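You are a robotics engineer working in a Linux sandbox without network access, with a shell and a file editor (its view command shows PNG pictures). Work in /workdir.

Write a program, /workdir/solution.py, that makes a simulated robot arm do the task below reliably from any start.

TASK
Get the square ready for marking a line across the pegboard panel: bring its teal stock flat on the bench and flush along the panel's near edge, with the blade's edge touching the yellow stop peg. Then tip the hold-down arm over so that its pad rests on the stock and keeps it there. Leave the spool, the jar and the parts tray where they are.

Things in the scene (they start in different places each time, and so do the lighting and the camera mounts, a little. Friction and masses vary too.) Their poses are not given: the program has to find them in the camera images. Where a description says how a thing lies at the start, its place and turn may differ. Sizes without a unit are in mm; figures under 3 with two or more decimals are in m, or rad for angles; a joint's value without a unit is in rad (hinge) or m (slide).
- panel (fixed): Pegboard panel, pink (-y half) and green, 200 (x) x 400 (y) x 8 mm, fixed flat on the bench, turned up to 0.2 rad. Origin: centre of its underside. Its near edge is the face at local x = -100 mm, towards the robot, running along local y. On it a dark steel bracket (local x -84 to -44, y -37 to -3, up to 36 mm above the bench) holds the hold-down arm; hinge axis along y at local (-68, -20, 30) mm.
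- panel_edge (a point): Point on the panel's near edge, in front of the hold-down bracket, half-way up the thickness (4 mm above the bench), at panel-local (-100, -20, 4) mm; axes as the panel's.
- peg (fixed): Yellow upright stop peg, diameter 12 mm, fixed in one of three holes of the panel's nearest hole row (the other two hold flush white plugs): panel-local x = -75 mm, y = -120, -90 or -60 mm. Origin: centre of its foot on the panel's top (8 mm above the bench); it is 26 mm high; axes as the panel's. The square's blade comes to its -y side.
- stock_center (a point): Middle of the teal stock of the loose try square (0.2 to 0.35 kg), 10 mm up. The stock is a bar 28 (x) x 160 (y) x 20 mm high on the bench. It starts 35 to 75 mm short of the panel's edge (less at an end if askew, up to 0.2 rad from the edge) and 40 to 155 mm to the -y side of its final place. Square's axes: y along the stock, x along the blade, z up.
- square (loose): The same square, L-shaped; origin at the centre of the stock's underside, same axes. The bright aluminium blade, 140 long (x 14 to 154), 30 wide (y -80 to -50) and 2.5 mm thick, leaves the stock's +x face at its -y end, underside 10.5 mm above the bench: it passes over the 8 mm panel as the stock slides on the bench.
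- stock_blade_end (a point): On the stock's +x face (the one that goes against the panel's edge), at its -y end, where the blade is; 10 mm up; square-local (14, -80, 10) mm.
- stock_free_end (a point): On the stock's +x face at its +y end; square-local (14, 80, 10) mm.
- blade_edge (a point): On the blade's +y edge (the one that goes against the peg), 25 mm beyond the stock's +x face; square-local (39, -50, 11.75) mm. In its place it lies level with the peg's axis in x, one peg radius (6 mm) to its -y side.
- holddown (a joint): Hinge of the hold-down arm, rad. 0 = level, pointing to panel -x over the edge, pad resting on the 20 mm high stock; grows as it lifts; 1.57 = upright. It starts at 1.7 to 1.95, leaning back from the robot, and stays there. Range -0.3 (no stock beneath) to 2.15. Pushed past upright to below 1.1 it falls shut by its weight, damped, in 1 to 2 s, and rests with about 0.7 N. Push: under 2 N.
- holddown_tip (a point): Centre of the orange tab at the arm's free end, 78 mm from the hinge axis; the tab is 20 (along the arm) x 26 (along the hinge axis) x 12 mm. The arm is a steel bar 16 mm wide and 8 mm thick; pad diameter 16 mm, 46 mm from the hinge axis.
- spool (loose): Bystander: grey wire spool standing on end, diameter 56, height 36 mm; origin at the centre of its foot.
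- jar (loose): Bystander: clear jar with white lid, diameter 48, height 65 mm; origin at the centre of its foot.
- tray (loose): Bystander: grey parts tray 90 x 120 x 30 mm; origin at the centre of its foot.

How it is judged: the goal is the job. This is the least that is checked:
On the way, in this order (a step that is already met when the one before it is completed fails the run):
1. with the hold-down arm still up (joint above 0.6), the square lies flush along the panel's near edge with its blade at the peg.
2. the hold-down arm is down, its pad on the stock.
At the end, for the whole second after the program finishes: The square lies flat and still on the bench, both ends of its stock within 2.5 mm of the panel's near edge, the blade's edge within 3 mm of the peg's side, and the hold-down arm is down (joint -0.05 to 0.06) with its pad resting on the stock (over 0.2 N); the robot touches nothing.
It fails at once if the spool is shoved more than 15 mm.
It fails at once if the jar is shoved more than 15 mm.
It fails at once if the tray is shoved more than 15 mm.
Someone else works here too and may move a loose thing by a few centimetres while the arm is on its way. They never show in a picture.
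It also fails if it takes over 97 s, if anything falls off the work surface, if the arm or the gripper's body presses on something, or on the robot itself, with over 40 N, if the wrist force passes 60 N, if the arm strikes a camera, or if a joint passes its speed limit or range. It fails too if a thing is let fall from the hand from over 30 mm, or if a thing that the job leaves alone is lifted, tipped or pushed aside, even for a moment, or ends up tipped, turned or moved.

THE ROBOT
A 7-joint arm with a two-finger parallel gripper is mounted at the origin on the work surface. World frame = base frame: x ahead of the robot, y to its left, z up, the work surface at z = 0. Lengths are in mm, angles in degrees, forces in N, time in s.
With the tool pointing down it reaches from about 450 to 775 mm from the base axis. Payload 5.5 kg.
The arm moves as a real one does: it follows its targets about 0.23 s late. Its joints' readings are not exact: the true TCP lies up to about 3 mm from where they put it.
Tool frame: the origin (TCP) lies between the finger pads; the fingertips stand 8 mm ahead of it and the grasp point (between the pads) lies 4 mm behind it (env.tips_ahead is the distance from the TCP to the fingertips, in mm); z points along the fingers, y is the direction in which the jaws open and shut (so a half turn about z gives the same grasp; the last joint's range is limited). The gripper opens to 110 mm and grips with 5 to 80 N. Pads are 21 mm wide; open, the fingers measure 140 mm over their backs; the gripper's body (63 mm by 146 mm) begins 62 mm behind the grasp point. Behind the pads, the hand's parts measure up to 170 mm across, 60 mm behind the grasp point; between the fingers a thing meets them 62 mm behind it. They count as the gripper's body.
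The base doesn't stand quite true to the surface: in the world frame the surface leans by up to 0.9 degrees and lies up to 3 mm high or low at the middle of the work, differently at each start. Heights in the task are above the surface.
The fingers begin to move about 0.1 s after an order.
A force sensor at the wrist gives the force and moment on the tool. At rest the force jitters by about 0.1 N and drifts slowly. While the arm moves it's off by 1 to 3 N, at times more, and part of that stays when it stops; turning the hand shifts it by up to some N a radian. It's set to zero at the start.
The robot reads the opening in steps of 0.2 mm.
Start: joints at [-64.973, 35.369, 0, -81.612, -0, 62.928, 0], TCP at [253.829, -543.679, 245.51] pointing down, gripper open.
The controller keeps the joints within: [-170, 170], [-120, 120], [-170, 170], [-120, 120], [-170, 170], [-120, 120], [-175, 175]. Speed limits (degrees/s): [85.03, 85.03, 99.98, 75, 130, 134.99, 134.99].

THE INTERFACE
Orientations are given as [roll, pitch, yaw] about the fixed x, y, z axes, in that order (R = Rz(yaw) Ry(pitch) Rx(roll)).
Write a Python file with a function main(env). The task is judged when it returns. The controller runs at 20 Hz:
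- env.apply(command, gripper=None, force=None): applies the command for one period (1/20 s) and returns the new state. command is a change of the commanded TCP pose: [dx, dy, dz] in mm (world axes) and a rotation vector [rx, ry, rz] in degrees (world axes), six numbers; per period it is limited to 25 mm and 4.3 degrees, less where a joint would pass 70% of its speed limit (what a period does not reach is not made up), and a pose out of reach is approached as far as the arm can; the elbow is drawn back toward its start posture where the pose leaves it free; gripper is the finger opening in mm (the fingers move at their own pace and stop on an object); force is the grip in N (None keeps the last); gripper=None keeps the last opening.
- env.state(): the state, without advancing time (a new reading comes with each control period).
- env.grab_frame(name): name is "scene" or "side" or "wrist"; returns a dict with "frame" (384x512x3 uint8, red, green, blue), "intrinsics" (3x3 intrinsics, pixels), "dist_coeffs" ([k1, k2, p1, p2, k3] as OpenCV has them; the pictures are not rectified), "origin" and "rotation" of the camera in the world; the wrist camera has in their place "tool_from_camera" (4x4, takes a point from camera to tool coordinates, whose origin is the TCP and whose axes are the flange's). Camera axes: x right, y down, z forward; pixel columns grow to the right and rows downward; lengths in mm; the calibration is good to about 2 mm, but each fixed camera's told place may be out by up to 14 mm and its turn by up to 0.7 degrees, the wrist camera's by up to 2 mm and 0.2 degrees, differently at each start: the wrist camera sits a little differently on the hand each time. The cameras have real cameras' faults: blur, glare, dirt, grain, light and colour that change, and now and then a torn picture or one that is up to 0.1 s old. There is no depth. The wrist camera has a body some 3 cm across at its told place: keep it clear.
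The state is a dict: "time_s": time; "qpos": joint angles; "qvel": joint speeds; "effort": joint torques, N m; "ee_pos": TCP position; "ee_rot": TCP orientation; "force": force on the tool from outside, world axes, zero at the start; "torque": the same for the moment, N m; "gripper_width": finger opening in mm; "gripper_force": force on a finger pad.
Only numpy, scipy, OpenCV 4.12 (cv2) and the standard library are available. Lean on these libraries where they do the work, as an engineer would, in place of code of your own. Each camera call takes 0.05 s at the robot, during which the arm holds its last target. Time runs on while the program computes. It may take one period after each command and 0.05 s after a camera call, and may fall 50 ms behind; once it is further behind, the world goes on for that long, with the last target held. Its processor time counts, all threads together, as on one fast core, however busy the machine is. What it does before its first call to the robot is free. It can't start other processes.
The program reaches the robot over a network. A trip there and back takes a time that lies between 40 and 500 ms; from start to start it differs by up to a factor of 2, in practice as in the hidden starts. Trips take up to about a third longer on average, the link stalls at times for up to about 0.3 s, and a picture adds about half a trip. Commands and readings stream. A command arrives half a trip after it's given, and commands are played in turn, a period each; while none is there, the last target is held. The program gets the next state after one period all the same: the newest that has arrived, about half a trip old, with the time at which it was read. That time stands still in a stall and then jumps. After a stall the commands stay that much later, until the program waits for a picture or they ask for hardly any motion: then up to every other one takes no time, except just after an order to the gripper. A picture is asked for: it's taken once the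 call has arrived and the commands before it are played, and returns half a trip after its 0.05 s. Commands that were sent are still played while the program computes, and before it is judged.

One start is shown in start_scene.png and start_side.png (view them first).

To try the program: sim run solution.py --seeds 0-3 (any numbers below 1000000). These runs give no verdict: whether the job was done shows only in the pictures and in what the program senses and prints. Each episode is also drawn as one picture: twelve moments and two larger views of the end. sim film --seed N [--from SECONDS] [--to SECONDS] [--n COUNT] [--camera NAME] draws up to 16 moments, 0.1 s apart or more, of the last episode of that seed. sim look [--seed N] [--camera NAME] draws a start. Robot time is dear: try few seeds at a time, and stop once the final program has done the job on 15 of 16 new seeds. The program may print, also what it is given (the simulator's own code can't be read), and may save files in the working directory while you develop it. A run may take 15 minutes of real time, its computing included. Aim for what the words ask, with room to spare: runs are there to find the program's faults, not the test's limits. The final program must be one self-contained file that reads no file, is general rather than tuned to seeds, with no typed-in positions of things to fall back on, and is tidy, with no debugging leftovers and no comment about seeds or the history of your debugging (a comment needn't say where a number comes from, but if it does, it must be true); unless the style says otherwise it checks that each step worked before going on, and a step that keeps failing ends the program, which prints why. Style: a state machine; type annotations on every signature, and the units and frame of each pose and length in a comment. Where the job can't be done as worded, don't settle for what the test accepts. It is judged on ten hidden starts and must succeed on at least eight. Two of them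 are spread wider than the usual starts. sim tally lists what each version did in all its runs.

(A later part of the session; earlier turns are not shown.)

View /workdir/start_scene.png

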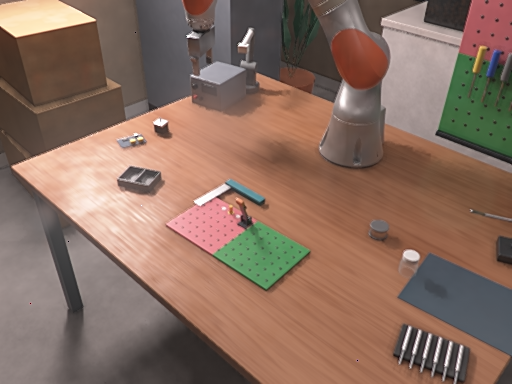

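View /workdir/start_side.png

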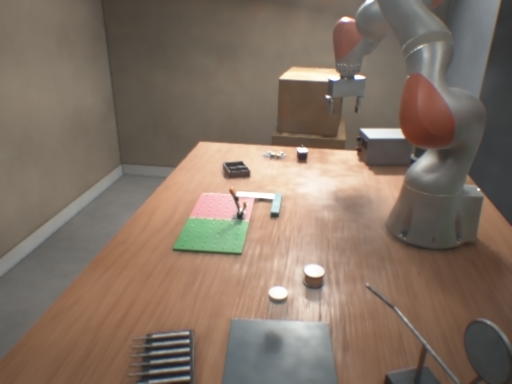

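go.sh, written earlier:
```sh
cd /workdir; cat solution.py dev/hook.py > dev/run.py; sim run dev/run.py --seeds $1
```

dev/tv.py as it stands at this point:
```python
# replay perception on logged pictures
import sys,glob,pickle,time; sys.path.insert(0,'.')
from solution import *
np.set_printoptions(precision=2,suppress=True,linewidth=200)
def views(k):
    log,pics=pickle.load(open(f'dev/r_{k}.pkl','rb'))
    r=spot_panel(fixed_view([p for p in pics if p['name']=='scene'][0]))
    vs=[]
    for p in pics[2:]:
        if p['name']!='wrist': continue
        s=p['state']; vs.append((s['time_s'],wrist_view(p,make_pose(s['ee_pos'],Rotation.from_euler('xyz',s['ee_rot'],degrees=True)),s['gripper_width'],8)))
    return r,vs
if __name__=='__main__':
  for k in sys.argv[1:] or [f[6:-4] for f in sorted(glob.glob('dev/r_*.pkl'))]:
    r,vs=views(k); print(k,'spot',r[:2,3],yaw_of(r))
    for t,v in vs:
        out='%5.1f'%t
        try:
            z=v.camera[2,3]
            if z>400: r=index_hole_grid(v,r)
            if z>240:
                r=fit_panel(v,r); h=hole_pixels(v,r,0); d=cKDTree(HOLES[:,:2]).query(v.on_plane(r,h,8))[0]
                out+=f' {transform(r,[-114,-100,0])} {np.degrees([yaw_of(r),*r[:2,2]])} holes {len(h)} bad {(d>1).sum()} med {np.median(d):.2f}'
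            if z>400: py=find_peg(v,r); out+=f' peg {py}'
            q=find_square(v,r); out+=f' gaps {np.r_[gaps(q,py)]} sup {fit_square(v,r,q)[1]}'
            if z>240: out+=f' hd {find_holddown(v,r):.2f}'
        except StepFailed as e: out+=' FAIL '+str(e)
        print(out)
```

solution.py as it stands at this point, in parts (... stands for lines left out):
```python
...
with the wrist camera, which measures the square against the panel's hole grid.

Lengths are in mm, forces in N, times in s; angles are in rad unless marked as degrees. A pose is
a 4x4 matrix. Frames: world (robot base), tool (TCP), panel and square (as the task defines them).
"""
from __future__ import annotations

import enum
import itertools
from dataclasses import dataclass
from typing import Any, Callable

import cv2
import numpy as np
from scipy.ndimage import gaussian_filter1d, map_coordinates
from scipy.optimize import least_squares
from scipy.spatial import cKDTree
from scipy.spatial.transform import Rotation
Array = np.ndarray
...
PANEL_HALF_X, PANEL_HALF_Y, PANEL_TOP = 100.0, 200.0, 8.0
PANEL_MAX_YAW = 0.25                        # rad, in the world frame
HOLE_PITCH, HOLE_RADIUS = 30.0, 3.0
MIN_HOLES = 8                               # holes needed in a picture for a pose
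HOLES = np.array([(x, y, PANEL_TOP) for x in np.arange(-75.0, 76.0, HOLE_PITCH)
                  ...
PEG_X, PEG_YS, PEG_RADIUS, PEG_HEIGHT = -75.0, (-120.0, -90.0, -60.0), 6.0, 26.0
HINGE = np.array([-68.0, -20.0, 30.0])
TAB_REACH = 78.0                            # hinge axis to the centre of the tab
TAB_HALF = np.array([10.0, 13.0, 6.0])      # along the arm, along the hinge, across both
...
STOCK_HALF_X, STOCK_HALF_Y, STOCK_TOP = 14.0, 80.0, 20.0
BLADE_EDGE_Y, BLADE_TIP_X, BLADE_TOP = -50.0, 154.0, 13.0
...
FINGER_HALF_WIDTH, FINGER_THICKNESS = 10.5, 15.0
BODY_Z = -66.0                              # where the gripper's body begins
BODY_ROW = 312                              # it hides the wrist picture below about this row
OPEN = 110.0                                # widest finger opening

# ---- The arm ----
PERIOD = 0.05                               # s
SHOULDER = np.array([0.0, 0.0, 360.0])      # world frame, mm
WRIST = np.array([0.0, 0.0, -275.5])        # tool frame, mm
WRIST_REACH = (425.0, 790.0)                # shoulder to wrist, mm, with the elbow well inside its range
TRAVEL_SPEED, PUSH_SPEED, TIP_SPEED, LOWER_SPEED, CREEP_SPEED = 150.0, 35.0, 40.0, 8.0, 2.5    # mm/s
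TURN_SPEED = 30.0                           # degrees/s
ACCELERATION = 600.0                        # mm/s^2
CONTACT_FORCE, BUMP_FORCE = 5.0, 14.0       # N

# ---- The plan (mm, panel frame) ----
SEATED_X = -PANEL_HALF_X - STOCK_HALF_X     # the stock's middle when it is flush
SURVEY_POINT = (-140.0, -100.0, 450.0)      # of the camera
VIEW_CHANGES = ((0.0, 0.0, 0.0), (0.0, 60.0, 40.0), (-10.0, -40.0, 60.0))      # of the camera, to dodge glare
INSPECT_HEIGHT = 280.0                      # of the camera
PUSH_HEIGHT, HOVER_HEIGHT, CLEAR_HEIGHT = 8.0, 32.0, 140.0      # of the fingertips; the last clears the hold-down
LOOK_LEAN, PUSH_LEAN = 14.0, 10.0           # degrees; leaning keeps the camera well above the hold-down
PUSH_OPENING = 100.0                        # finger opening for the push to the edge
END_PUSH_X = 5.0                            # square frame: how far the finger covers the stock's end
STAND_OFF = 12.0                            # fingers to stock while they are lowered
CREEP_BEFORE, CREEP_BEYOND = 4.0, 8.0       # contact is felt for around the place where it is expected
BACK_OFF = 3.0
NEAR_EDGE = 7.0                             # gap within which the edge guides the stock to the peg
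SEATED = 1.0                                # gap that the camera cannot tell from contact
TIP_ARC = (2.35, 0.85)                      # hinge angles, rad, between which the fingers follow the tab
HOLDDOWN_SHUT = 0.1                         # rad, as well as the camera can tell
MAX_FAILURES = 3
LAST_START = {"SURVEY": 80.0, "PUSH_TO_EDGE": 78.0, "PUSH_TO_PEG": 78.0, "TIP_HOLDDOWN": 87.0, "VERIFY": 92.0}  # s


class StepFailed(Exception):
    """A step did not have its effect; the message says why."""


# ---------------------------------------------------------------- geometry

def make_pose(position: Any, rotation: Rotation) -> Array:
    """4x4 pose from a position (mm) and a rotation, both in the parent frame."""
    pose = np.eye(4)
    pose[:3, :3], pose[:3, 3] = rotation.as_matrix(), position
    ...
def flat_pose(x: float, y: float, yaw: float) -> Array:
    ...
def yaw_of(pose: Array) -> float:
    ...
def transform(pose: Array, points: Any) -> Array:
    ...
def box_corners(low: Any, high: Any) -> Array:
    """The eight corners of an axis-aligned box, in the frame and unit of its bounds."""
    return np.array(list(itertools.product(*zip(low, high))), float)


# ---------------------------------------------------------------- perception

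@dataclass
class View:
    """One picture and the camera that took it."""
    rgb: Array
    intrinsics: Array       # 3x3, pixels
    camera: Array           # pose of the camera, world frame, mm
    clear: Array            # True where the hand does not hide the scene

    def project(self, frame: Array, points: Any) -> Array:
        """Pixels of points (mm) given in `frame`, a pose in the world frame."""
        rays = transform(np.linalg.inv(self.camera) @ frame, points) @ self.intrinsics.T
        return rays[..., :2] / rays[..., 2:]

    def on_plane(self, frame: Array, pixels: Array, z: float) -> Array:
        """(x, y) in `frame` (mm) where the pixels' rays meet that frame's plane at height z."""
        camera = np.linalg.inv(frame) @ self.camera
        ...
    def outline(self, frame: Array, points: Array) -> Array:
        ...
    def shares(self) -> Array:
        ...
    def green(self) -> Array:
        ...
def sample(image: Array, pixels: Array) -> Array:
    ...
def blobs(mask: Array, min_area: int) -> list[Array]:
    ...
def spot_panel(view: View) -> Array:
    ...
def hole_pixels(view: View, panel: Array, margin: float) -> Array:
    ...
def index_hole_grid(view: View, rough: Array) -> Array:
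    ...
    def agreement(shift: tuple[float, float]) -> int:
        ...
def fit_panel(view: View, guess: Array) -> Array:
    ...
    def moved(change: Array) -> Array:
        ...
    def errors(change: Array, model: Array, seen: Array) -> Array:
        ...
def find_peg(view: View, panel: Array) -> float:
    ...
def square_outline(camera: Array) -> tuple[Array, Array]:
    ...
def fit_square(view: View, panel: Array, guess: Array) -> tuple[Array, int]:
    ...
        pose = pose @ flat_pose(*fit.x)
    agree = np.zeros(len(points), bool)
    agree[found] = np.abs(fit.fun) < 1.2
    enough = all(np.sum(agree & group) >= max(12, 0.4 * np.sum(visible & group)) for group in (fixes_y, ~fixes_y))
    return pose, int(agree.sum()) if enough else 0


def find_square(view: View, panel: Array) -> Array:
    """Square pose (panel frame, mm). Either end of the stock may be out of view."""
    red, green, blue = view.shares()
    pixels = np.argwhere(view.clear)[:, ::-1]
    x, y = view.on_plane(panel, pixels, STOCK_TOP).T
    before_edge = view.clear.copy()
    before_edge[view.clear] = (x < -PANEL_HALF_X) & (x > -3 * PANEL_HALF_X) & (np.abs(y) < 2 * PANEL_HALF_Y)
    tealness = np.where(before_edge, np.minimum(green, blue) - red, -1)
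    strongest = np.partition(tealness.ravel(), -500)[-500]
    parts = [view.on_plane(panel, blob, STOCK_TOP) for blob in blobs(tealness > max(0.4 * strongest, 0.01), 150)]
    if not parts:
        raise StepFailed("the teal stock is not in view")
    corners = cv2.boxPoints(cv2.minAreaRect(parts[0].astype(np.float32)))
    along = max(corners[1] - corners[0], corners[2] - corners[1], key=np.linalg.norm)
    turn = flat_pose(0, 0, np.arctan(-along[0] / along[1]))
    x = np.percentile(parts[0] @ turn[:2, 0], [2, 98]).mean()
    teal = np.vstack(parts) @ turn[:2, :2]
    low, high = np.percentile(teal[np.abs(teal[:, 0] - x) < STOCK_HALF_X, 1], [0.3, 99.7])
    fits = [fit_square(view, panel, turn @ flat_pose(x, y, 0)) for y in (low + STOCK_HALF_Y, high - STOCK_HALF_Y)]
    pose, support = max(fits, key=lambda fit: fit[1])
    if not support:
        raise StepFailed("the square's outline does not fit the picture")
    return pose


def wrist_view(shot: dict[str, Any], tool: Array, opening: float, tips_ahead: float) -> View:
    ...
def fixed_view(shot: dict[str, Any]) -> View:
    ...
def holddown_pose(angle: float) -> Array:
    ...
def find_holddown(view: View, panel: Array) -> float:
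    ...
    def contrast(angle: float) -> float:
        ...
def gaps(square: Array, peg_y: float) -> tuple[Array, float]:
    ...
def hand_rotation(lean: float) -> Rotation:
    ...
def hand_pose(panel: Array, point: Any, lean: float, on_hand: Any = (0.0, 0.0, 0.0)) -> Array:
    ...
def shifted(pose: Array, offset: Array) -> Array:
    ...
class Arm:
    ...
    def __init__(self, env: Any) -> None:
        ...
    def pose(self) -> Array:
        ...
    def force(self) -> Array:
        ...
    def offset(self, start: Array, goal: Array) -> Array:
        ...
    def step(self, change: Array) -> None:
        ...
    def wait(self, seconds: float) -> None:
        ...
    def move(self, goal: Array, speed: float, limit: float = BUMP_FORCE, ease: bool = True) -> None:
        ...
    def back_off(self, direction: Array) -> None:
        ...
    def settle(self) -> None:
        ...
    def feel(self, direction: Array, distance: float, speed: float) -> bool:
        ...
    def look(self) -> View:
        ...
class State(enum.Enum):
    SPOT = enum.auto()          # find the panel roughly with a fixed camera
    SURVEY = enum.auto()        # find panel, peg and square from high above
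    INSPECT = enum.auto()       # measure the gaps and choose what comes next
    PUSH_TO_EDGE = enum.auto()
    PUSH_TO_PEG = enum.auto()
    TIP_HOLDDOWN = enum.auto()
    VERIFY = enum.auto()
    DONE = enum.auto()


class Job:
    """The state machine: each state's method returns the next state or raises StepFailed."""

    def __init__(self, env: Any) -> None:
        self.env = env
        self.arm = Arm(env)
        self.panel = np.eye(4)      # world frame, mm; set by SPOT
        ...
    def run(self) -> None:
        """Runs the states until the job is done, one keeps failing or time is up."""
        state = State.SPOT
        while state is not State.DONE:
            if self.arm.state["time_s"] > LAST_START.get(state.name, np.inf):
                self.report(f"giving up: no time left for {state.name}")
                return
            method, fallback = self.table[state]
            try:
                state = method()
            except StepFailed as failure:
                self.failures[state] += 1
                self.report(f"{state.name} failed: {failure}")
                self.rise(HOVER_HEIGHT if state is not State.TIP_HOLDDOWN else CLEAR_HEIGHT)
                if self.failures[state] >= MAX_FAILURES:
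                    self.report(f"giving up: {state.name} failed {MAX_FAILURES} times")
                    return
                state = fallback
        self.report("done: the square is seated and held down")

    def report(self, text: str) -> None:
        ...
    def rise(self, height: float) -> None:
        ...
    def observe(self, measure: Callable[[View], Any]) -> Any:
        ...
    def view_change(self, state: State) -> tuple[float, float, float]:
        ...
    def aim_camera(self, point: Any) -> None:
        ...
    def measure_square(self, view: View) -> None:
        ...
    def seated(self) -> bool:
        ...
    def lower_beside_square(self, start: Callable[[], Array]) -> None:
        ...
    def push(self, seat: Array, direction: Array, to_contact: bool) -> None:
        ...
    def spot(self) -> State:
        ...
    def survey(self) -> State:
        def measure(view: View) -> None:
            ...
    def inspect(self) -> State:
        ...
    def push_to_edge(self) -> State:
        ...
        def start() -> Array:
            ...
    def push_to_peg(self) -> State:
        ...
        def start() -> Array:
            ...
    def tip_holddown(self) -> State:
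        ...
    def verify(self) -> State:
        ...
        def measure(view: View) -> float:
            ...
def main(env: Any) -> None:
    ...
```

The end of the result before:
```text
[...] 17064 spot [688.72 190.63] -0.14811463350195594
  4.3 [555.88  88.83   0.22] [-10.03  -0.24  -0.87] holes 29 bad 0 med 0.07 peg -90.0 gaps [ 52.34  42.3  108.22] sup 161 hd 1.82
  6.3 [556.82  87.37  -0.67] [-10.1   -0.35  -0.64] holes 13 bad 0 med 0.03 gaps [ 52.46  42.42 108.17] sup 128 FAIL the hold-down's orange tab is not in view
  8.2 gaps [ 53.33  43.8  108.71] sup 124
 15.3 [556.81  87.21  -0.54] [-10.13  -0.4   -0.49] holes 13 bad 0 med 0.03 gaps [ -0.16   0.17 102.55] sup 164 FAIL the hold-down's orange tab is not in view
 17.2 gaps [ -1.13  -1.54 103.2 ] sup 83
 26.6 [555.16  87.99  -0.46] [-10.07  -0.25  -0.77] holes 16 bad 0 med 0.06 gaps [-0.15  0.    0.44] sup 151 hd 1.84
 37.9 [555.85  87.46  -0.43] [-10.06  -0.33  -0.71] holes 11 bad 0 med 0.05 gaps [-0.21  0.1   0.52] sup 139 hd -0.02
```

```bash
cd /workdir; sed -i 's/= 8.0, 32.0, 140.0/= 9.0, 33.0, 140.0/' solution.py; for s in 12 24 29 35; do sh dev/go.sh $s & done; wait; python3 dev/tv.py
```

```text
seed 12: ran (18.27 s, 0.29 s of it while the program computed)
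  peaks (forces smoothed over 0.04 s; joint_speed as a share of its limit): {'wrist_N': 1.01, 'joint_speed': 0.29}
  printed:
    [  4.9 s] panel at [617.7  74.7   4.9], turned -0.14; peg at y = -120
    [  7.6 s] INSPECT failed: too few of the panel's holes are in view
    [  9.7 s] panel at [617.7  74.1   4.6], turned -0.14; peg at y = -120
    [ 12.2 s] INSPECT failed: too few of the panel's holes are in view
    [ 14.3 s] panel at [617.8  74.1   4.6], turned -0.14; peg at y = -120
    [ 16.9 s] INSPECT failed: too few of the panel's holes are in view
    [ 16.9 s] giving up: INSPECT failed 3 times
    log 98121
seed 35: ran (18.75 s, 0.3 s of it while the program computed)
  peaks (forces smoothed over 0.04 s; joint_speed as a share of its limit): {'wrist_N': 1.0, 'joint_speed': 0.31}
  printed:
    [  3.8 s] panel at [ 5.711e+02 -4.000e-01  1.400e+00], turned 0.17; peg at y = -120
    [  6.1 s] gaps: blade end 45.6, free end 57.2, peg 55.8 mm
    [  8.5 s] PUSH_TO_EDGE failed: the square's outline does not fit the picture
    [ 10.5 s] gaps: blade end 45.8, free end 57.3, peg 55.9 mm
    [ 12.9 s] PUSH_TO_EDGE failed: the square's outline does not fit the picture
    [ 14.8 s] gaps: blade end 45.7, free end 57.2, peg 55.9 mm
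    [ 17.3 s] PUSH_TO_EDGE failed: the square's outline does not fit the picture
    [ 17.4 s] giving up: PUSH_TO_EDGE failed 3 times
    log 23404
seed 12 drawn, picture: /workdir/pics/film_7_12.png
1 run
seed 35 drawn, picture: /workdir/pics/film_8_35.png
1 run
seed 24: ran (25.77 s, 0.37 s of it while the program computed)
  peaks (forces smoothed over 0.04 s; joint_speed as a share of its limit): {'wrist_N': 1.02, 'joint_speed': 0.31}
  printed:
    [  4.5 s] panel at [609.1  29.3   3.7], turned -0.01; peg at y = -120
    [  7.4 s] INSPECT failed: too few of the panel's holes are in view
    [  9.7 s] panel at [609.   28.9   3.7], turned -0.01; peg at y = -120
    [ 11.8 s] gaps: blade end 56.6, free end 66.1, peg 66.6 mm
    [ 14.5 s] PUSH_TO_EDGE failed: the square's outline does not fit the picture
    [ 16.7 s] gaps: blade end 56.6, free end 66.2, peg 66.3 mm
    [ 19.4 s] PUSH_TO_EDGE failed: the square's outline does not fit the picture
    [ 21.7 s] gaps: blade end 56.5, free end 66.2, peg 66.5 mm
    [ 24.4 s] PUSH_TO_EDGE failed: the square's outline does not fit the picture
    [ 24.4 s] giving up: PUSH_TO_EDGE failed 3 times
    log 7397
seed 24 drawn, picture: /workdir/pics/film_10_24.png
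1 run
seed 29: ran (50.06 s, 0.62 s of it while the program computed)
  peaks (forces smoothed over 0.04 s; joint_speed as a share of its limit): {'wrist_N': 14.35, 'joint_speed': 0.69}
  printed:
    [  5.0 s] panel at [721.   28.2   3.4], turned -0.10; peg at y = -60
    [  7.3 s] gaps: blade end 79.1, free end 66.8, peg 109.8 mm
    [ 20.6 s] gaps: blade end -0.1, free end 0.1, peg 101.6 mm
    [ 36.0 s] gaps: blade end -0.2, free end 0.2, peg 0.5 mm
    [ 48.6 s] hold-down at 0.04 rad
    [ 48.6 s] gaps: blade end -0.1, free end 0.0, peg 0.3 mm
    [ 48.6 s] done: the square is seated and held down
    log 37126
seed 29 drawn, picture: /workdir/pics/film_9_29.png
1 run
17064 spot [688.72 190.63] -0.14811463350195594
  4.3 [555.88  88.83   0.22] [-10.03  -0.24  -0.87] holes 29 bad 0 med 0.07 peg -90.0 gaps [ 52.34  42.3  108.22] sup 161 hd 1.82
  6.3 [556.82  87.37  -0.67] [-10.1   -0.35  -0.64] holes 13 bad 0 med 0.03 gaps [ 52.46  42.42 108.17] sup 128 FAIL the hold-down's orange tab is not in view
  8.2 gaps [ 53.33  43.8  108.71] sup 124
 15.3 [556.81  87.21  -0.54] [-10.13  -0.4   -0.49] holes 13 bad 0 med 0.03 gaps [ -0.16   0.17 102.55] sup 164 FAIL the hold-down's orange tab is not in view
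 17.2 gaps [ -1.13  -1.54 103.2 ] sup 83
 26.6 [555.16  87.99  -0.46] [-10.07  -0.25  -0.77] holes 16 bad 0 med 0.06 gaps [-0.15  0.    0.44] sup 151 hd 1.84
 37.9 [555.85  87.46  -0.43] [-10.06  -0.33  -0.71] holes 11 bad 0 med 0.05 gaps [-0.21  0.1   0.52] sup 139 hd -0.02
23404 spot [561.71 -14.7 ] 0.180997598942789
  3.8 [ 475.62 -118.2     0.32] [ 9.75  0.04 -0.56] holes 31 bad 0 med 0.07 peg -120.0 gaps [45.62 57.54 55.72] sup 187 hd 1.72
  6.1 [ 475.37 -119.05   -0.89] [ 9.7   0.05 -0.54] holes 10 bad 0 med 0.03 gaps [45.63 57.16 55.83] sup 129 hd 0.98
  8.0 FAIL the square's outline does not fit the picture
  8.2 FAIL the square's outline does not fit the picture
  8.5 FAIL the square's outline does not fit the picture
 10.5 [ 475.39 -119.05   -0.88] [ 9.69  0.09 -0.57] holes 10 bad 0 med 0.04 gaps [45.85 57.26 55.88] sup 126 FAIL the hold-down's orange tab is not in view
 12.4 FAIL the square's outline does not fit the picture
 12.6 FAIL the square's outline does not fit the picture
 12.9 FAIL the square's outline does not fit the picture
 14.8 [ 475.39 -119.07   -0.91] [ 9.67  0.04 -0.58] holes 10 bad 0 med 0.03 gaps [45.7  57.24 55.85] sup 130 FAIL the hold-down's orange tab is not in view
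 16.8 FAIL the square's outline does not fit the picture
 17.0 FAIL the square's outline does not fit the picture
 17.3 FAIL the square's outline does not fit the picture
37126 spot [731.63  24.93] -0.10524333258996935
  5.0 [597.46 -59.78   2.97] [-5.78 -0.54  0.48] holes 35 bad 0 med 0.17 peg -60.0 gaps [ 79.41  67.31 110.13] sup 131 hd 1.84
  7.3 [597.07 -61.2    3.77] [-5.82  0.2   0.46] holes 11 bad 0 med 0.09 gaps [ 79.12  66.75 109.81] sup 125 hd 1.80
  9.5 gaps [ 79.9  69.  110.1] sup 106
 20.6 [597.18 -61.16   3.71] [-5.88  0.04  0.59] holes 10 bad 0 med 0.08 gaps [ -0.07   0.08 101.57] sup 161 hd 1.82
 22.9 gaps [ -1.09  -1.53 102.16] sup 79
 36.0 [596.22 -60.44   2.34] [-5.89 -0.52  0.67] holes 18 bad 0 med 0.13 gaps [-0.21  0.16  0.53] sup 138 hd 1.86
 48.6 [597.06 -61.47   1.35] [-5.77 -1.08  0.52] holes 13 bad 0 med 0.14 gaps [-0.07  0.01  0.28] sup 120 hd 0.04
7397 spot [605.97  30.37] 0.013348970128346082
  4.5 [494.55 -69.93   0.42] [-0.36 -0.78 -1.01] holes 37 bad 0 med 0.06 peg -120.0 gaps [56.74 66.19 66.12] sup 101 hd 1.80
  6.9 FAIL too few of the panel's holes are in view
  7.2 FAIL too few of the panel's holes are in view
  7.4 FAIL too few of the panel's holes are in view
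  9.7 [494.41 -70.28   0.43] [-0.39 -0.75 -0.99] holes 37 bad 0 med 0.06 peg -120.0 gaps [56.66 66.08 66.17] sup 104 hd 1.80
 11.8 [494.01 -71.01  -0.57] [-0.4  -0.35 -1.  ] holes 9 bad 0 med 0.05 gaps [56.64 66.07 66.62] sup 102 hd 0.94
 14.0 FAIL the square's outline does not fit the picture
 14.2 FAIL the square's outline does not fit the picture
 14.5 FAIL the square's outline does not fit the picture
 16.7 [493.93 -70.95  -0.52] [-0.39 -0.41 -0.97] holes 9 bad 0 med 0.07 gaps [56.62 66.2  66.31] sup 100 hd 1.82
 18.9 FAIL the square's outline does not fit the picture
 19.2 FAIL the square's outline does not fit the picture
 19.4 FAIL the square's outline does not fit the picture
 21.7 [493.96 -70.97  -0.56] [-0.38 -0.38 -0.96] holes 9 bad 0 med 0.06 gaps [56.55 66.15 66.49] sup 103 hd 1.82
 23.9 FAIL the square's outline does not fit the picture
 24.1 FAIL the square's outline does not fit the picture
 24.4 FAIL the square's outline does not fit the picture
98121 spot [622.79  83.86] -0.14192970818635592
  4.9 [490.91  -8.51   3.74] [-7.99 -0.58  0.09] holes 27 bad 0 med 0.07 peg -120.0 gaps [32.44 43.46 73.73] sup 191 hd 2.14
  7.1 FAIL too few of the panel's holes are in view
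  7.4 FAIL too few of the panel's holes are in view
  7.6 FAIL too few of the panel's holes are in view
  9.7 [490.97  -9.08   3.93] [-7.98 -0.36  0.09] holes 20 bad 0 med 0.07 peg -120.0 gaps [32.47 43.43 73.85] sup 184 hd 2.18
 11.8 FAIL too few of the panel's holes are in view
 12.0 FAIL too few of the panel's holes are in view
 12.2 FAIL too few of the panel's holes are in view
 14.3 [491.01  -9.15   3.51] [-7.98 -0.54  0.08] holes 26 bad 0 med 0.09 peg -120.0 gaps [32.65 43.73 73.87] sup 190 hd 2.16
 16.4 FAIL too few of the panel's holes are in view
 16.7 FAIL too few of the panel's holes are in view
 16.9 FAIL too few of the panel's holes are in view
```

```bash
cd /workdir; python3 - <<'E'
import pickle,cv2,numpy as np
rows=[]
for k,ii in ((98121,(2,3,7)),(23404,(2,3,4)),(7397,(2,3,8)),(37126,(3,4,-1))):
    log,p=pickle.load(open(f'dev/r_{k}.pkl','rb')); rows.append(np.hstack([p[i]['frame'] for i in ii])); print([(p[i]['state']['ee_rot'].round(),p[i]['state']['qpos'][3].round()) for i in ii])
    qv=np.array([s['qvel'] for _,_,s in log]); i=np.abs(qv/[85,85,100,75,130,135,135]).max(1).argmax(); print(log[i][2]['time_s'],qv[i].round())
cv2.imwrite('dev/m.png',np.vstack(rows)[...,::-1])
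E
```

View /workdir/dev/m.png

```text
[(array([-180.,   12.,  172.]), np.float64(-117.0)), (array([-180.,   -2.,  172.]), np.float64(-117.0)), (array([-180.,    1.,  172.]), np.float64(-118.0))]
1.775 [ 10. -17.   6. -22.  -0.  -9.  -3.]
[(array([-180.,   14., -170.]), np.float64(-115.0)), (array([ 179.,   14., -170.]), np.float64(-114.0)), (array([ 179.,    2., -170.]), np.float64(-118.0))]
4.8917 [  5.  26.  -6.   1.  -3. -24.  -2.]
[(array([ 180.,   14., -179.]), np.float64(-117.0)), (array([179.,  12., 179.]), np.float64(-117.0)), (array([179.,  -3., 180.]), np.float64(-117.0))]
8.3917 [  3. -26.   3.  -1.   6.  21.   4.]
[(array([-180.,   15.,  174.]), np.float64(-106.0)), (array([-180.,   10.,  174.]), np.float64(-115.0)), (array([-179.,   15.,  174.]), np.float64(-106.0))]
37.5583 [-0. 26.  1. 52.  1. 40.  1.]
```

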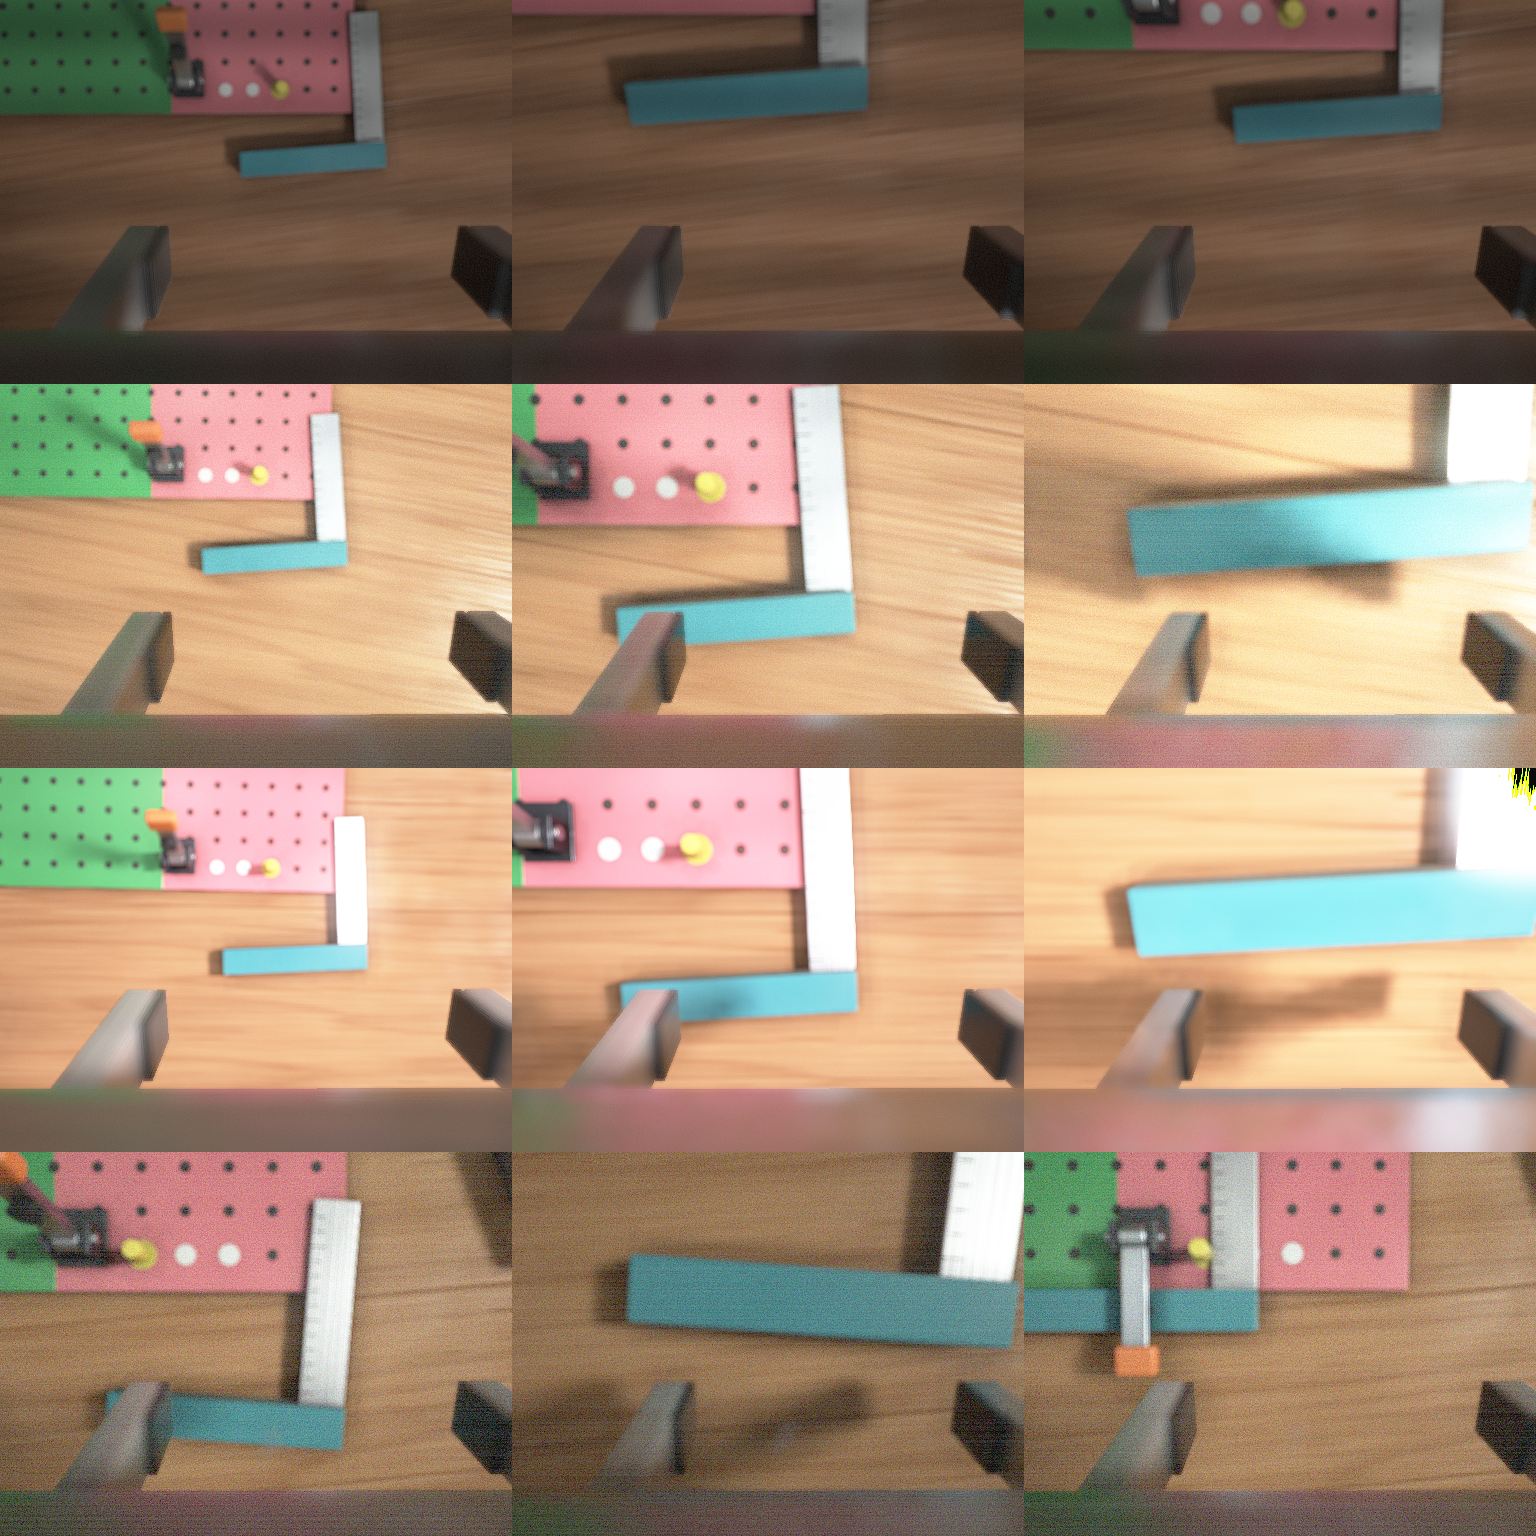

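```bash
cd /workdir; python3 - <<'E'
s=open('solution.py').read()
def rep(a,b):
    global s
    assert s.count(a)==1,(a,s.count(a)); s=s.replace(a,b)
def between(a,b,new):
    global s
    i=s.index(a); j=s.index(b,i); s=s[:i]+new+s[j:]
between("def find_square(","    if not parts:",'''def tealness(view: View, panel: Array) -> tuple[Array, Array]:
    """How teal each pixel is, and the mask of the stock's, looking only before the panel's near edge."""
    red, green, blue = view.shares()
    score = np.minimum(green, blue) - red
    x, y = view.on_plane(panel, np.argwhere(view.clear)[:, ::-1], STOCK_TOP).T
    before_edge = view.clear.copy()
    before_edge[view.clear] = (x < -PANEL_HALF_X) & (x > -3 * PANEL_HALF_X) & (np.abs(y) < 2 * PANEL_HALF_Y)
    strongest = np.partition(np.where(before_edge, score, 0).ravel(), -500)[-500]
    return score, before_edge & (score > max(0.4 * strongest, 0.01))


def stock_is_at(view: View, panel: Array, square: Array) -> bool:
    """Whether the part of the stock in view is where the square's pose (panel frame) puts it."""
    score, teal = tealness(view, panel)
    half = np.array([STOCK_HALF_X, STOCK_HALF_Y])
    slack = STAND_OFF / 2
    outer = view.outline(panel @ square, box_corners([*-half - slack, 0], [*half + slack, STOCK_TOP]))
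    inner = view.outline(panel @ square, box_corners([*slack - half, STOCK_TOP], [*half - slack, STOCK_TOP]))
    inner &= view.clear
    bench = score < -0.02
    return bool(inner.any() and bench[inner].mean() < 0.05 and np.sum(teal & ~outer) < 0.04 * teal.sum())


def find_square(view: View, panel: Array) -> Array:
    """Square pose (panel frame, mm). Either end of the stock may be out of view."""
    parts = [view.on_plane(panel, blob, STOCK_TOP) for blob in blobs(tealness(view, panel)[1], 150)]
''')
between("class Job:","def main(",'''class Job:
    """The state machine: each state's method returns the next state or raises StepFailed."""

    def __init__(self, env: Any) -> None:
        self.env = env
        self.arm = Arm(env)
        self.wrist_camera = env.grab_frame("wrist")["tool_from_camera"]     # tool frame, mm
        self.panel = np.eye(4)      # world frame, mm; set by SPOT
        self.square = np.eye(4)     # panel frame, mm; set by SURVEY
        self.peg_y = 0.0            # panel frame, mm; set by SURVEY
        self.contacts = 0           # pushes that ended on felt contact
        self.tries = dict.fromkeys(State, 0)
        self.failures = dict.fromkeys(State, 0)
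        self.steps = {
            State.SPOT: Step(self.spot, State.SPOT, 6, 60.0),
            State.SURVEY: Step(self.survey, State.SURVEY, 8, 80.0),
            State.INSPECT: Step(self.inspect, State.SURVEY, 10, 85.0),
            State.PUSH_TO_EDGE: Step(self.push_to_edge, State.SURVEY, 5, LAST_PUSH),
            State.PUSH_TO_PEG: Step(self.push_to_peg, State.SURVEY, 5, LAST_PUSH),
            State.TIP_HOLDDOWN: Step(self.tip_holddown, State.VERIFY, 3, 85.0),
            State.VERIFY: Step(self.verify, State.VERIFY, 4, 90.0),
        }

    def run(self) -> None:
        """Runs the states until the job is done, one keeps failing or time is up."""
        state = State.SPOT
        while state is not State.DONE:
            step = self.steps[state]
            if self.tries[state] >= step.max_tries:
                return self.report(f"giving up: {step.max_tries} tries of {state.name} did not get the job further")
            if self.arm.state["time_s"] > step.last_start:
                return self.report(f"giving up: no time left for {state.name}")
            self.tries[state] += 1
            try:
                state = step.action()
            except StepFailed as failure:
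                self.failures[state] += 1
                self.report(f"{state.name} failed: {failure}")
                self.rise(CLEAR_HEIGHT)
                state = step.fallback
        self.report("done: the square is seated and held down")

    # -- helpers

    def report(self, text: str) -> None:
        print(f"[{self.arm.state['time_s']:5.1f} s] {text}")

    def rise(self, height: float) -> None:
        """Lifts the fingertips to at least `height` mm above the bench."""
        tips = transform(np.linalg.inv(self.panel) @ self.arm.target, [0, 0, self.env.tips_ahead])
        if tips[2] < height:
            self.arm.move(shifted(self.arm.target, (height - tips[2]) * self.panel[:3, 2]), TRAVEL_SPEED, np.inf)

    def observe(self, state: State, aim: Any, distance: float, measure: Callable[[View], Any]) -> Any:
        """Looks at a point (x, y, panel frame, mm) from `distance` mm and measures something.

        A spoilt picture is taken again, and after each failure of the state the viewpoint changes.
        """
        dy, further, lean = VIEWPOINTS[self.failures[state] % len(VIEWPOINTS)]
        on_axis = transform(self.wrist_camera, [0, 0, distance + further])
        self.arm.opening = OPEN
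        self.arm.move(hand_pose(self.panel, [aim[0], aim[1] + dy, 0], lean, on_axis), TRAVEL_SPEED)
        for _ in range(2):
            with contextlib.suppress(StepFailed):
                return measure(self.arm.look())
        return measure(self.arm.look())

    def measure_square(self, view: View) -> None:
        """Updates the poses of panel and square from one picture."""
        self.panel = fit_panel(view, self.panel)
        self.square = find_square(view, self.panel)

    def next_push(self, tolerance: float) -> State | None:
        """The push that the gaps last measured call for; None if all are below `tolerance` mm."""
        edge, peg = gaps(self.square, self.peg_y)
        self.report(f"gaps: blade end {edge[0]:.1f}, free end {edge[1]:.1f}, peg {peg:.1f} mm")
        if peg < -2 * PEG_RADIUS:
            raise StepFailed("the blade is not on the peg's -y side")
        if peg >= tolerance and edge.max() < NEAR_EDGE:
            return State.PUSH_TO_PEG
        return State.PUSH_TO_EDGE if edge.max() >= tolerance else None

    def lower_beside_square(self, start: Array) -> None:
        """Lowers the hand to a TCP pose (world frame), after a last look that the square has not moved."""
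        up = self.panel[:3, 2]
        self.arm.move(shifted(start, (HOVER_HEIGHT - PUSH_HEIGHT) * up), TRAVEL_SPEED)
        if not any(stock_is_at(self.arm.look(), self.panel, self.square) for _ in range(2)):
            raise StepFailed("the square is no longer where it was seen")
        if self.arm.feel(-up, HOVER_HEIGHT - PUSH_HEIGHT, LOWER_SPEED):
            raise StepFailed("the fingers came down on something")

    def push(self, seat: Array, direction: Array, to_contact: bool) -> None:
        """Pushes along a unit direction to the TCP pose `seat`, both in the world frame, and lifts off."""
        if (seat[:3, 3] - self.arm.target[:3, 3]) @ direction > CREEP_BEFORE:
            self.arm.move(shifted(seat, -CREEP_BEFORE * direction), PUSH_SPEED)
        self.arm.settle()
        if to_contact:
            if self.arm.feel(direction, CREEP_BEFORE + CREEP_BEYOND, CREEP_SPEED):
                self.contacts += 1
            else:
                self.report("no contact felt")
        self.arm.move(shifted(self.arm.target, -BACK_OFF * direction), PUSH_SPEED, np.inf)
        self.arm.wait(0.2)
        self.rise(HOVER_HEIGHT)

    # -- states

    def spot(self) -> State:
        camera = ("scene", "side")[self.failures[State.SPOT] % 2]
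        self.panel = spot_panel(fixed_view(self.env.grab_frame(camera)))
        return State.SURVEY

    def survey(self) -> State:
        def measure(view: View) -> None:
            self.panel = fit_panel(view, index_hole_grid(view, self.panel))
            self.peg_y = find_peg(view, self.panel)
            self.square = find_square(view, self.panel)

        self.observe(State.SURVEY, SURVEY_AIM, SURVEY_DISTANCE, measure)
        x, y = self.panel[:2, 3]
        self.report(f"panel at ({x:.0f}, {y:.0f}) mm, turned {yaw_of(self.panel):.2f} rad; peg at y = {self.peg_y:.0f}")
        return self.next_push(SEATED_IN_POOR_LIGHT) or State.INSPECT

    def inspect(self) -> State:
        aim = [INSPECT_X, np.clip(self.square[1, 3] - 20, -140, 0)]
        self.observe(State.INSPECT, aim, INSPECT_DISTANCE, self.measure_square)
        # A small gap that outlasts repeated pushes to contact is the camera's error.
        persistent = self.contacts >= 4 or self.arm.state["time_s"] > LAST_PUSH
        return self.next_push(SEATED_IN_POOR_LIGHT if persistent else SEATED) or State.TIP_HOLDDOWN

    def push_to_edge(self) -> State:
        """Both fingers, spread, on the stock's back: this also turns it parallel to the edge."""
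        toe = [-FINGER_HALF_WIDTH, 0.0, self.env.tips_ahead]      # leading edge of the fingertips, tool frame
        spread = PUSH_OPENING / 2 + FINGER_THICKNESS
        back = transform(self.square, [[-STOCK_HALF_X, -spread, 0], [-STOCK_HALF_X, spread, 0]])      # panel frame
        y = back[:, 1].mean()
        start = hand_pose(self.panel, [back[:, 0].min() - STAND_OFF, y, PUSH_HEIGHT], PUSH_LEAN, toe)
        seat = hand_pose(self.panel, [SEATED_X - STOCK_HALF_X, y, PUSH_HEIGHT], PUSH_LEAN, toe)
        # With both fingers beyond the panel's corner, pressing would swing the stock round it.
        backed = y + PUSH_OPENING / 2 > -PANEL_HALF_Y + 10
        self.arm.opening = PUSH_OPENING
        self.lower_beside_square(start)
        self.push(seat, self.panel[:3, 0], backed)
        self.square = flat_pose(SEATED_X, y, 0)
        return State.INSPECT

    def push_to_peg(self) -> State:
        """The back of a shut finger on the stock's end, off centre so that the free end hugs the edge."""
        toe = [-FINGER_HALF_WIDTH, FINGER_THICKNESS, self.env.tips_ahead]      # fingertip's corner, tool frame
        x, y, _ = transform(self.square, [END_PUSH_X, -STOCK_HALF_Y, 0])       # panel frame
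        seated_y = self.peg_y - PEG_RADIUS - BLADE_EDGE_Y
        start = hand_pose(self.panel, [x, y - STAND_OFF, PUSH_HEIGHT], PUSH_LEAN, toe)
        seat = hand_pose(self.panel, [x, seated_y - STOCK_HALF_Y, PUSH_HEIGHT], PUSH_LEAN, toe)
        self.arm.opening = 0.0
        self.lower_beside_square(start)
        self.push(seat, self.panel[:3, 1], True)
        self.square = flat_pose(SEATED_X, seated_y, 0)
        return State.INSPECT

    def tip_holddown(self) -> State:
        """Comes down behind the tab and follows its arc, over upright, to where the arm falls by itself."""
        heel = [FINGER_HALF_WIDTH, 0.0, self.env.tips_ahead]      # fingertips' edge nearest the robot, tool frame
        tab_back = [-TAB_REACH + 3, 0.0, TAB_HALF[2]]             # where they bear, hold-down arm's frame
        arc = [transform(holddown_pose(angle), tab_back) for angle in np.linspace(*TIP_ARC, 9)]      # panel frame
        self.arm.opening = 0.0
        self.rise(CLEAR_HEIGHT)
        self.arm.move(hand_pose(self.panel, [*arc[0][:2], CLEAR_HEIGHT], 0, heel), TRAVEL_SPEED)
        self.arm.settle()
        self.arm.move(hand_pose(self.panel, arc[0], 0, heel), PUSH_SPEED)
        for point in arc[1:]:
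            self.arm.move(hand_pose(self.panel, point, 0, heel), TIP_SPEED, ease=False)
        self.arm.wait(0.5)
        self.rise(CLEAR_HEIGHT)
        return State.VERIFY

    def verify(self) -> State:
        """Looks from beside the hold-down, so that its height shows."""
        def measure(view: View) -> float:
            self.measure_square(view)
            return find_holddown(view, self.panel)

        angle = self.observe(State.VERIFY, [INSPECT_X, HINGE[1] - 80], INSPECT_DISTANCE, measure)
        self.report(f"hold-down at {angle:.2f} rad")
        if angle > TIP_ARC[1]:
            return State.INSPECT
        if abs(angle) > HOLDDOWN_SHUT:
            raise StepFailed("the hold-down's pad is not resting on the stock")
        if self.next_push(SEATED_IN_POOR_LIGHT):
            raise StepFailed("the square has shifted under the hold-down")
        return State.DONE


''')
rep("class Job:",'''@dataclass
class Step:
    """What a state does, and its limits."""
    action: Callable[[], State]
    fallback: State     # where to go on when it fails
    max_tries: int
    last_start: float   # s; begun later, it could not finish in time


class Job:''')
rep("import enum\n","import contextlib\nimport enum\n")
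between("SURVEY_POINT =","PUSH_OPENING =",'''SURVEY_AIM, SURVEY_DISTANCE = (-130.0, -100.0), 450.0
INSPECT_X, INSPECT_DISTANCE = -112.0, 310.0
# Shift of the aim in y, extra distance and lean (degrees) for successive tries: glare depends on the viewpoint.
VIEWPOINTS = ((0.0, 0.0, 16.0), (60.0, 40.0, 6.0), (-40.0, 60.0, 16.0))
PUSH_HEIGHT, HOVER_HEIGHT, CLEAR_HEIGHT = 8.5, 33.0, 140.0      # of the fingertips; the last clears the hold-down
PUSH_LEAN = 10.0                            # degrees; leaning back keeps the camera well above the hold-down
''')
rep("PUSH_OPENING = 100.0 ","PUSH_OPENING = 90.0  ")
rep("SEATED = 1.0                                # gap that the camera cannot tell from contact","SEATED, SEATED_IN_POOR_LIGHT = 1.0, 1.8     # gaps that the camera cannot tell from contact")
between("MAX_FAILURES","\n\n\nclass StepFailed","LAST_PUSH = 69.0                            # s; leaves time to finish that push and the rest")
rep("= 150.0, 35.0","= 120.0, 35.0")
open('solution.py','w').write(s)
t=open('dev/tv.py').read()
t=t.replace("            q=find_square","            if z<240: print(out,'hover',stock_is_at(v,r,q),[stock_is_at(v,r,q@flat_pose(*d,0)) for d in ((12,0),(-12,0),(0,20),(0,-20))]); continue\n            q=find_square")
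open('dev/tv.py','w').write(t)
E
python3 dev/tv.py | grep hover
```

```text
  8.2 hover True [False, False, False, False]
 17.2 hover True [False, False, False, False]
  8.0 hover True [False, False, False, False]
  8.2 hover True [False, False, False, False]
  8.5 hover True [False, False, False, False]
 12.4 hover True [False, False, False, False]
 12.6 hover True [False, False, False, False]
 12.9 hover True [False, False, False, False]
 16.8 hover True [False, False, False, False]
 17.0 hover True [False, False, False, False]
 17.3 hover True [False, False, False, False]
  9.5 hover True [False, False, False, False]
 22.9 hover True [False, False, False, False]
 14.0 hover True [False, False, False, False]
 14.2 hover True [False, False, False, False]
 14.5 hover True [False, False, False, False]
 18.9 hover True [False, False, False, False]
 19.2 hover True [False, False, False, False]
 19.4 hover True [False, False, False, False]
 23.9 hover True [False, False, False, False]
 24.1 hover True [False, False, False, False]
 24.4 hover True [False, False, False, False]
```

```bash
cd /workdir; rm dev/r_*; cat solution.py dev/hook.py > dev/run.py; for s in 12 24 35 45; do sim run dev/run.py --seeds $s > dev/o_$s.txt & done; wait; cat dev/o_*.txt; rm dev/o_*; python3 dev/tv.py
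```

```text
seed 12: ran (51.11 s, 0.64 s of it while the program computed)
  peaks (forces smoothed over 0.04 s; joint_speed as a share of its limit): {'wrist_N': 13.13, 'joint_speed': 0.48}
  printed:
    [  5.8 s] panel at (618, 75) mm, turned -0.14 rad; peg at y = -120
    [  5.8 s] gaps: blade end 32.8, free end 43.5, peg 73.8 mm
    [ 21.4 s] gaps: blade end 0.0, free end 0.0, peg 80.7 mm
    [ 35.8 s] gaps: blade end -0.2, free end -0.1, peg -0.2 mm
    [ 45.9 s] hold-down at 0.16 rad
    [ 45.9 s] VERIFY failed: the hold-down's pad is not resting on the stock
    [ 47.6 s] hold-down at 0.12 rad
    [ 47.6 s] VERIFY failed: the hold-down's pad is not resting on the stock
    [ 49.6 s] hold-down at 0.02 rad
    [ 49.6 s] gaps: blade end -0.2, free end -0.0, peg -0.2 mm
    [ 49.6 s] done: the square is seated and held down
    log 98121
seed 12 drawn, picture: /workdir/pics/film_11_12.png
1 run
seed 24: ran (46.31 s, 0.45 s of it while the program computed)
  peaks (forces smoothed over 0.04 s; joint_speed as a share of its limit): {'wrist_N': 10.22, 'joint_speed': 0.44}
  printed:
    [  5.3 s] panel at (609, 29) mm, turned -0.01 rad; peg at y = -120
    [  5.3 s] gaps: blade end 56.5, free end 66.0, peg 66.1 mm
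    [ 20.1 s] gaps: blade end -0.2, free end 0.3, peg 74.7 mm
    [ 34.5 s] gaps: blade end -0.2, free end -0.4, peg 0.5 mm
    [ 44.8 s] hold-down at 0.06 rad
    [ 44.8 s] gaps: blade end -0.2, free end -0.4, peg 0.5 mm
    [ 44.8 s] done: the square is seated and held down
    log 7397
seed 24 drawn, picture: /workdir/pics/film_12_24.png
1 run
seed 35: ran (43.86 s, 0.41 s of it while the program computed)
  peaks (forces smoothed over 0.04 s; joint_speed as a share of its limit): {'wrist_N': 11.35, 'joint_speed': 0.37}
  printed:
    [  4.5 s] panel at (571, -0) mm, turned 0.17 rad; peg at y = -120
    [  4.5 s] gaps: blade end 45.5, free end 57.0, peg 55.8 mm
    [ 17.9 s] gaps: blade end 0.1, free end 0.5, peg 63.8 mm
    [ 32.2 s] gaps: blade end -0.0, free end 0.5, peg 0.3 mm
    [ 42.4 s] hold-down at 0.04 rad
    [ 42.4 s] gaps: blade end 0.0, free end 0.3, peg 0.2 mm
    [ 42.4 s] done: the square is seated and held down
    log 23404
seed 35 drawn, picture: /workdir/pics/film_13_35.png
1 run
seed 45: ran (45.36 s, 0.47 s of it while the program computed)
  peaks (forces smoothed over 0.04 s; joint_speed as a share of its limit): {'wrist_N': 12.66, 'joint_speed': 0.51}
  printed:
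    [  5.5 s] panel at (672, 39) mm, turned 0.11 rad; peg at y = -120
    [  5.5 s] gaps: blade end 54.2, free end 25.9, peg 73.4 mm
    [ 19.3 s] gaps: blade end -0.1, free end -0.1, peg 57.1 mm
    [ 33.6 s] gaps: blade end -0.4, free end -0.2, peg 0.6 mm
    [ 43.9 s] hold-down at 0.00 rad
    [ 43.9 s] gaps: blade end -0.4, free end -0.3, peg 0.6 mm
    [ 43.9 s] done: the square is seated and held down
    log 11869
seed 45 drawn, picture: /workdir/pics/film_14_45.png
1 run
11869 spot [660.34  34.48] 0.1352960152599423
  5.5 [570.06 -73.     2.36] [ 6.51  0.1  -0.17] holes 43 bad 0 med 0.06 peg -120.0 gaps [54.16 25.88 73.41] sup 158 hd 1.74
  8.7 hover True [False, False, False, False]
 19.3 [569.89 -73.6    1.68] [ 6.48  0.2  -0.12] holes 16 bad 0 med 0.04 gaps [-0.15 -0.14 57.13] sup 157 hd 1.72
 21.5 hover True [False, False, False, False]
 33.6 [569.35 -73.33   1.87] [ 6.45  0.16 -0.06] holes 15 bad 0 med 0.05 gaps [-0.4  -0.19  0.57] sup 169 hd 1.72
 43.9 [569.37 -73.49   1.84] [ 6.46  0.13 -0.08] holes 13 bad 0 med 0.07 gaps [-0.36 -0.32  0.57] sup 147 hd 0.00
23404 spot [561.71 -14.7 ] 0.180997598942789
  4.5 [ 475.66 -118.06   -0.02] [ 9.77  0.   -0.66] holes 42 bad 0 med 0.09 peg -120.0 gaps [45.51 57.05 55.79] sup 137 hd 1.72
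  7.6 hover True [False, False, False, False]
 17.9 [ 475.33 -118.77   -0.53] [ 9.69  0.13 -0.61] holes 17 bad 0 med 0.05 gaps [ 0.06  0.54 63.83] sup 176 hd 1.72
 20.1 hover True [False, False, False, False]
 32.2 [ 474.82 -118.29   -1.05] [ 9.67  0.03 -0.57] holes 15 bad 1 med 0.05 gaps [-0.02  0.46  0.26] sup 179 hd 1.72
 42.4 [ 474.87 -118.67   -1.06] [ 9.72  0.05 -0.62] holes 16 bad 2 med 0.04 gaps [0.04 0.32 0.16] sup 170 hd 0.04
7397 spot [605.97  30.37] 0.013348970128346082
  5.3 [494.42 -69.76   0.51] [-0.37 -0.75 -0.99] holes 48 bad 0 med 0.07 peg -120.0 gaps [56.46 66.03 66.08] sup 105 hd 1.80
 10.3 hover True [False, False, False, False]
 20.1 [494.18 -70.95   0.17] [-0.46 -0.43 -0.76] holes 13 bad 0 med 0.04 gaps [-0.19  0.34 74.65] sup 128 hd 1.80
 22.9 hover True [False, False, False, False]
 34.5 [493.68 -70.66  -0.52] [-0.4  -0.71 -0.96] holes 15 bad 2 med 0.07 gaps [-0.24 -0.37  0.54] sup 92 hd 1.80
 44.8 [493.74 -70.83  -0.34] [-0.4  -0.52 -0.94] holes 17 bad 2 med 0.08 gaps [-0.19 -0.43  0.46] sup 85 hd 0.06
98121 spot [622.79  83.86] -0.14192970818635592
  5.8 [490.86  -8.12   3.72] [-7.99 -0.58  0.01] holes 51 bad 0 med 0.08 peg -120.0 gaps [32.8  43.54 73.85] sup 152 hd 2.12
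 11.1 hover True [False, False, False, False]
 21.4 [491.4   -9.84   2.96] [-7.98 -0.61  0.07] holes 15 bad 0 med 0.05 gaps [ 0.03  0.   80.73] sup 138 hd 2.12
 23.6 hover True [False, False, False, False]
 35.8 [490.84  -9.56   2.8 ] [-8.01 -0.59  0.14] holes 16 bad 2 med 0.06 gaps [-0.18 -0.09 -0.21] sup 134 hd 2.14
 45.9 [490.94  -9.76   2.75] [-8.01 -0.58  0.11] holes 16 bad 2 med 0.07 gaps [ 0.04  0.12 -0.25] sup 131 hd 0.16
 47.6 [490.21  -8.52   2.4 ] [-8.02 -0.68  0.23] holes 34 bad 2 med 0.07 gaps [-0.35 -0.28 -0.45] sup 141 hd 0.12
 49.6 [491.46  -9.72   3.23] [-8.03 -0.59  0.07] holes 21 bad 1 med 0.06 gaps [-0.2  -0.01 -0.2 ] sup 142 hd 0.02
```

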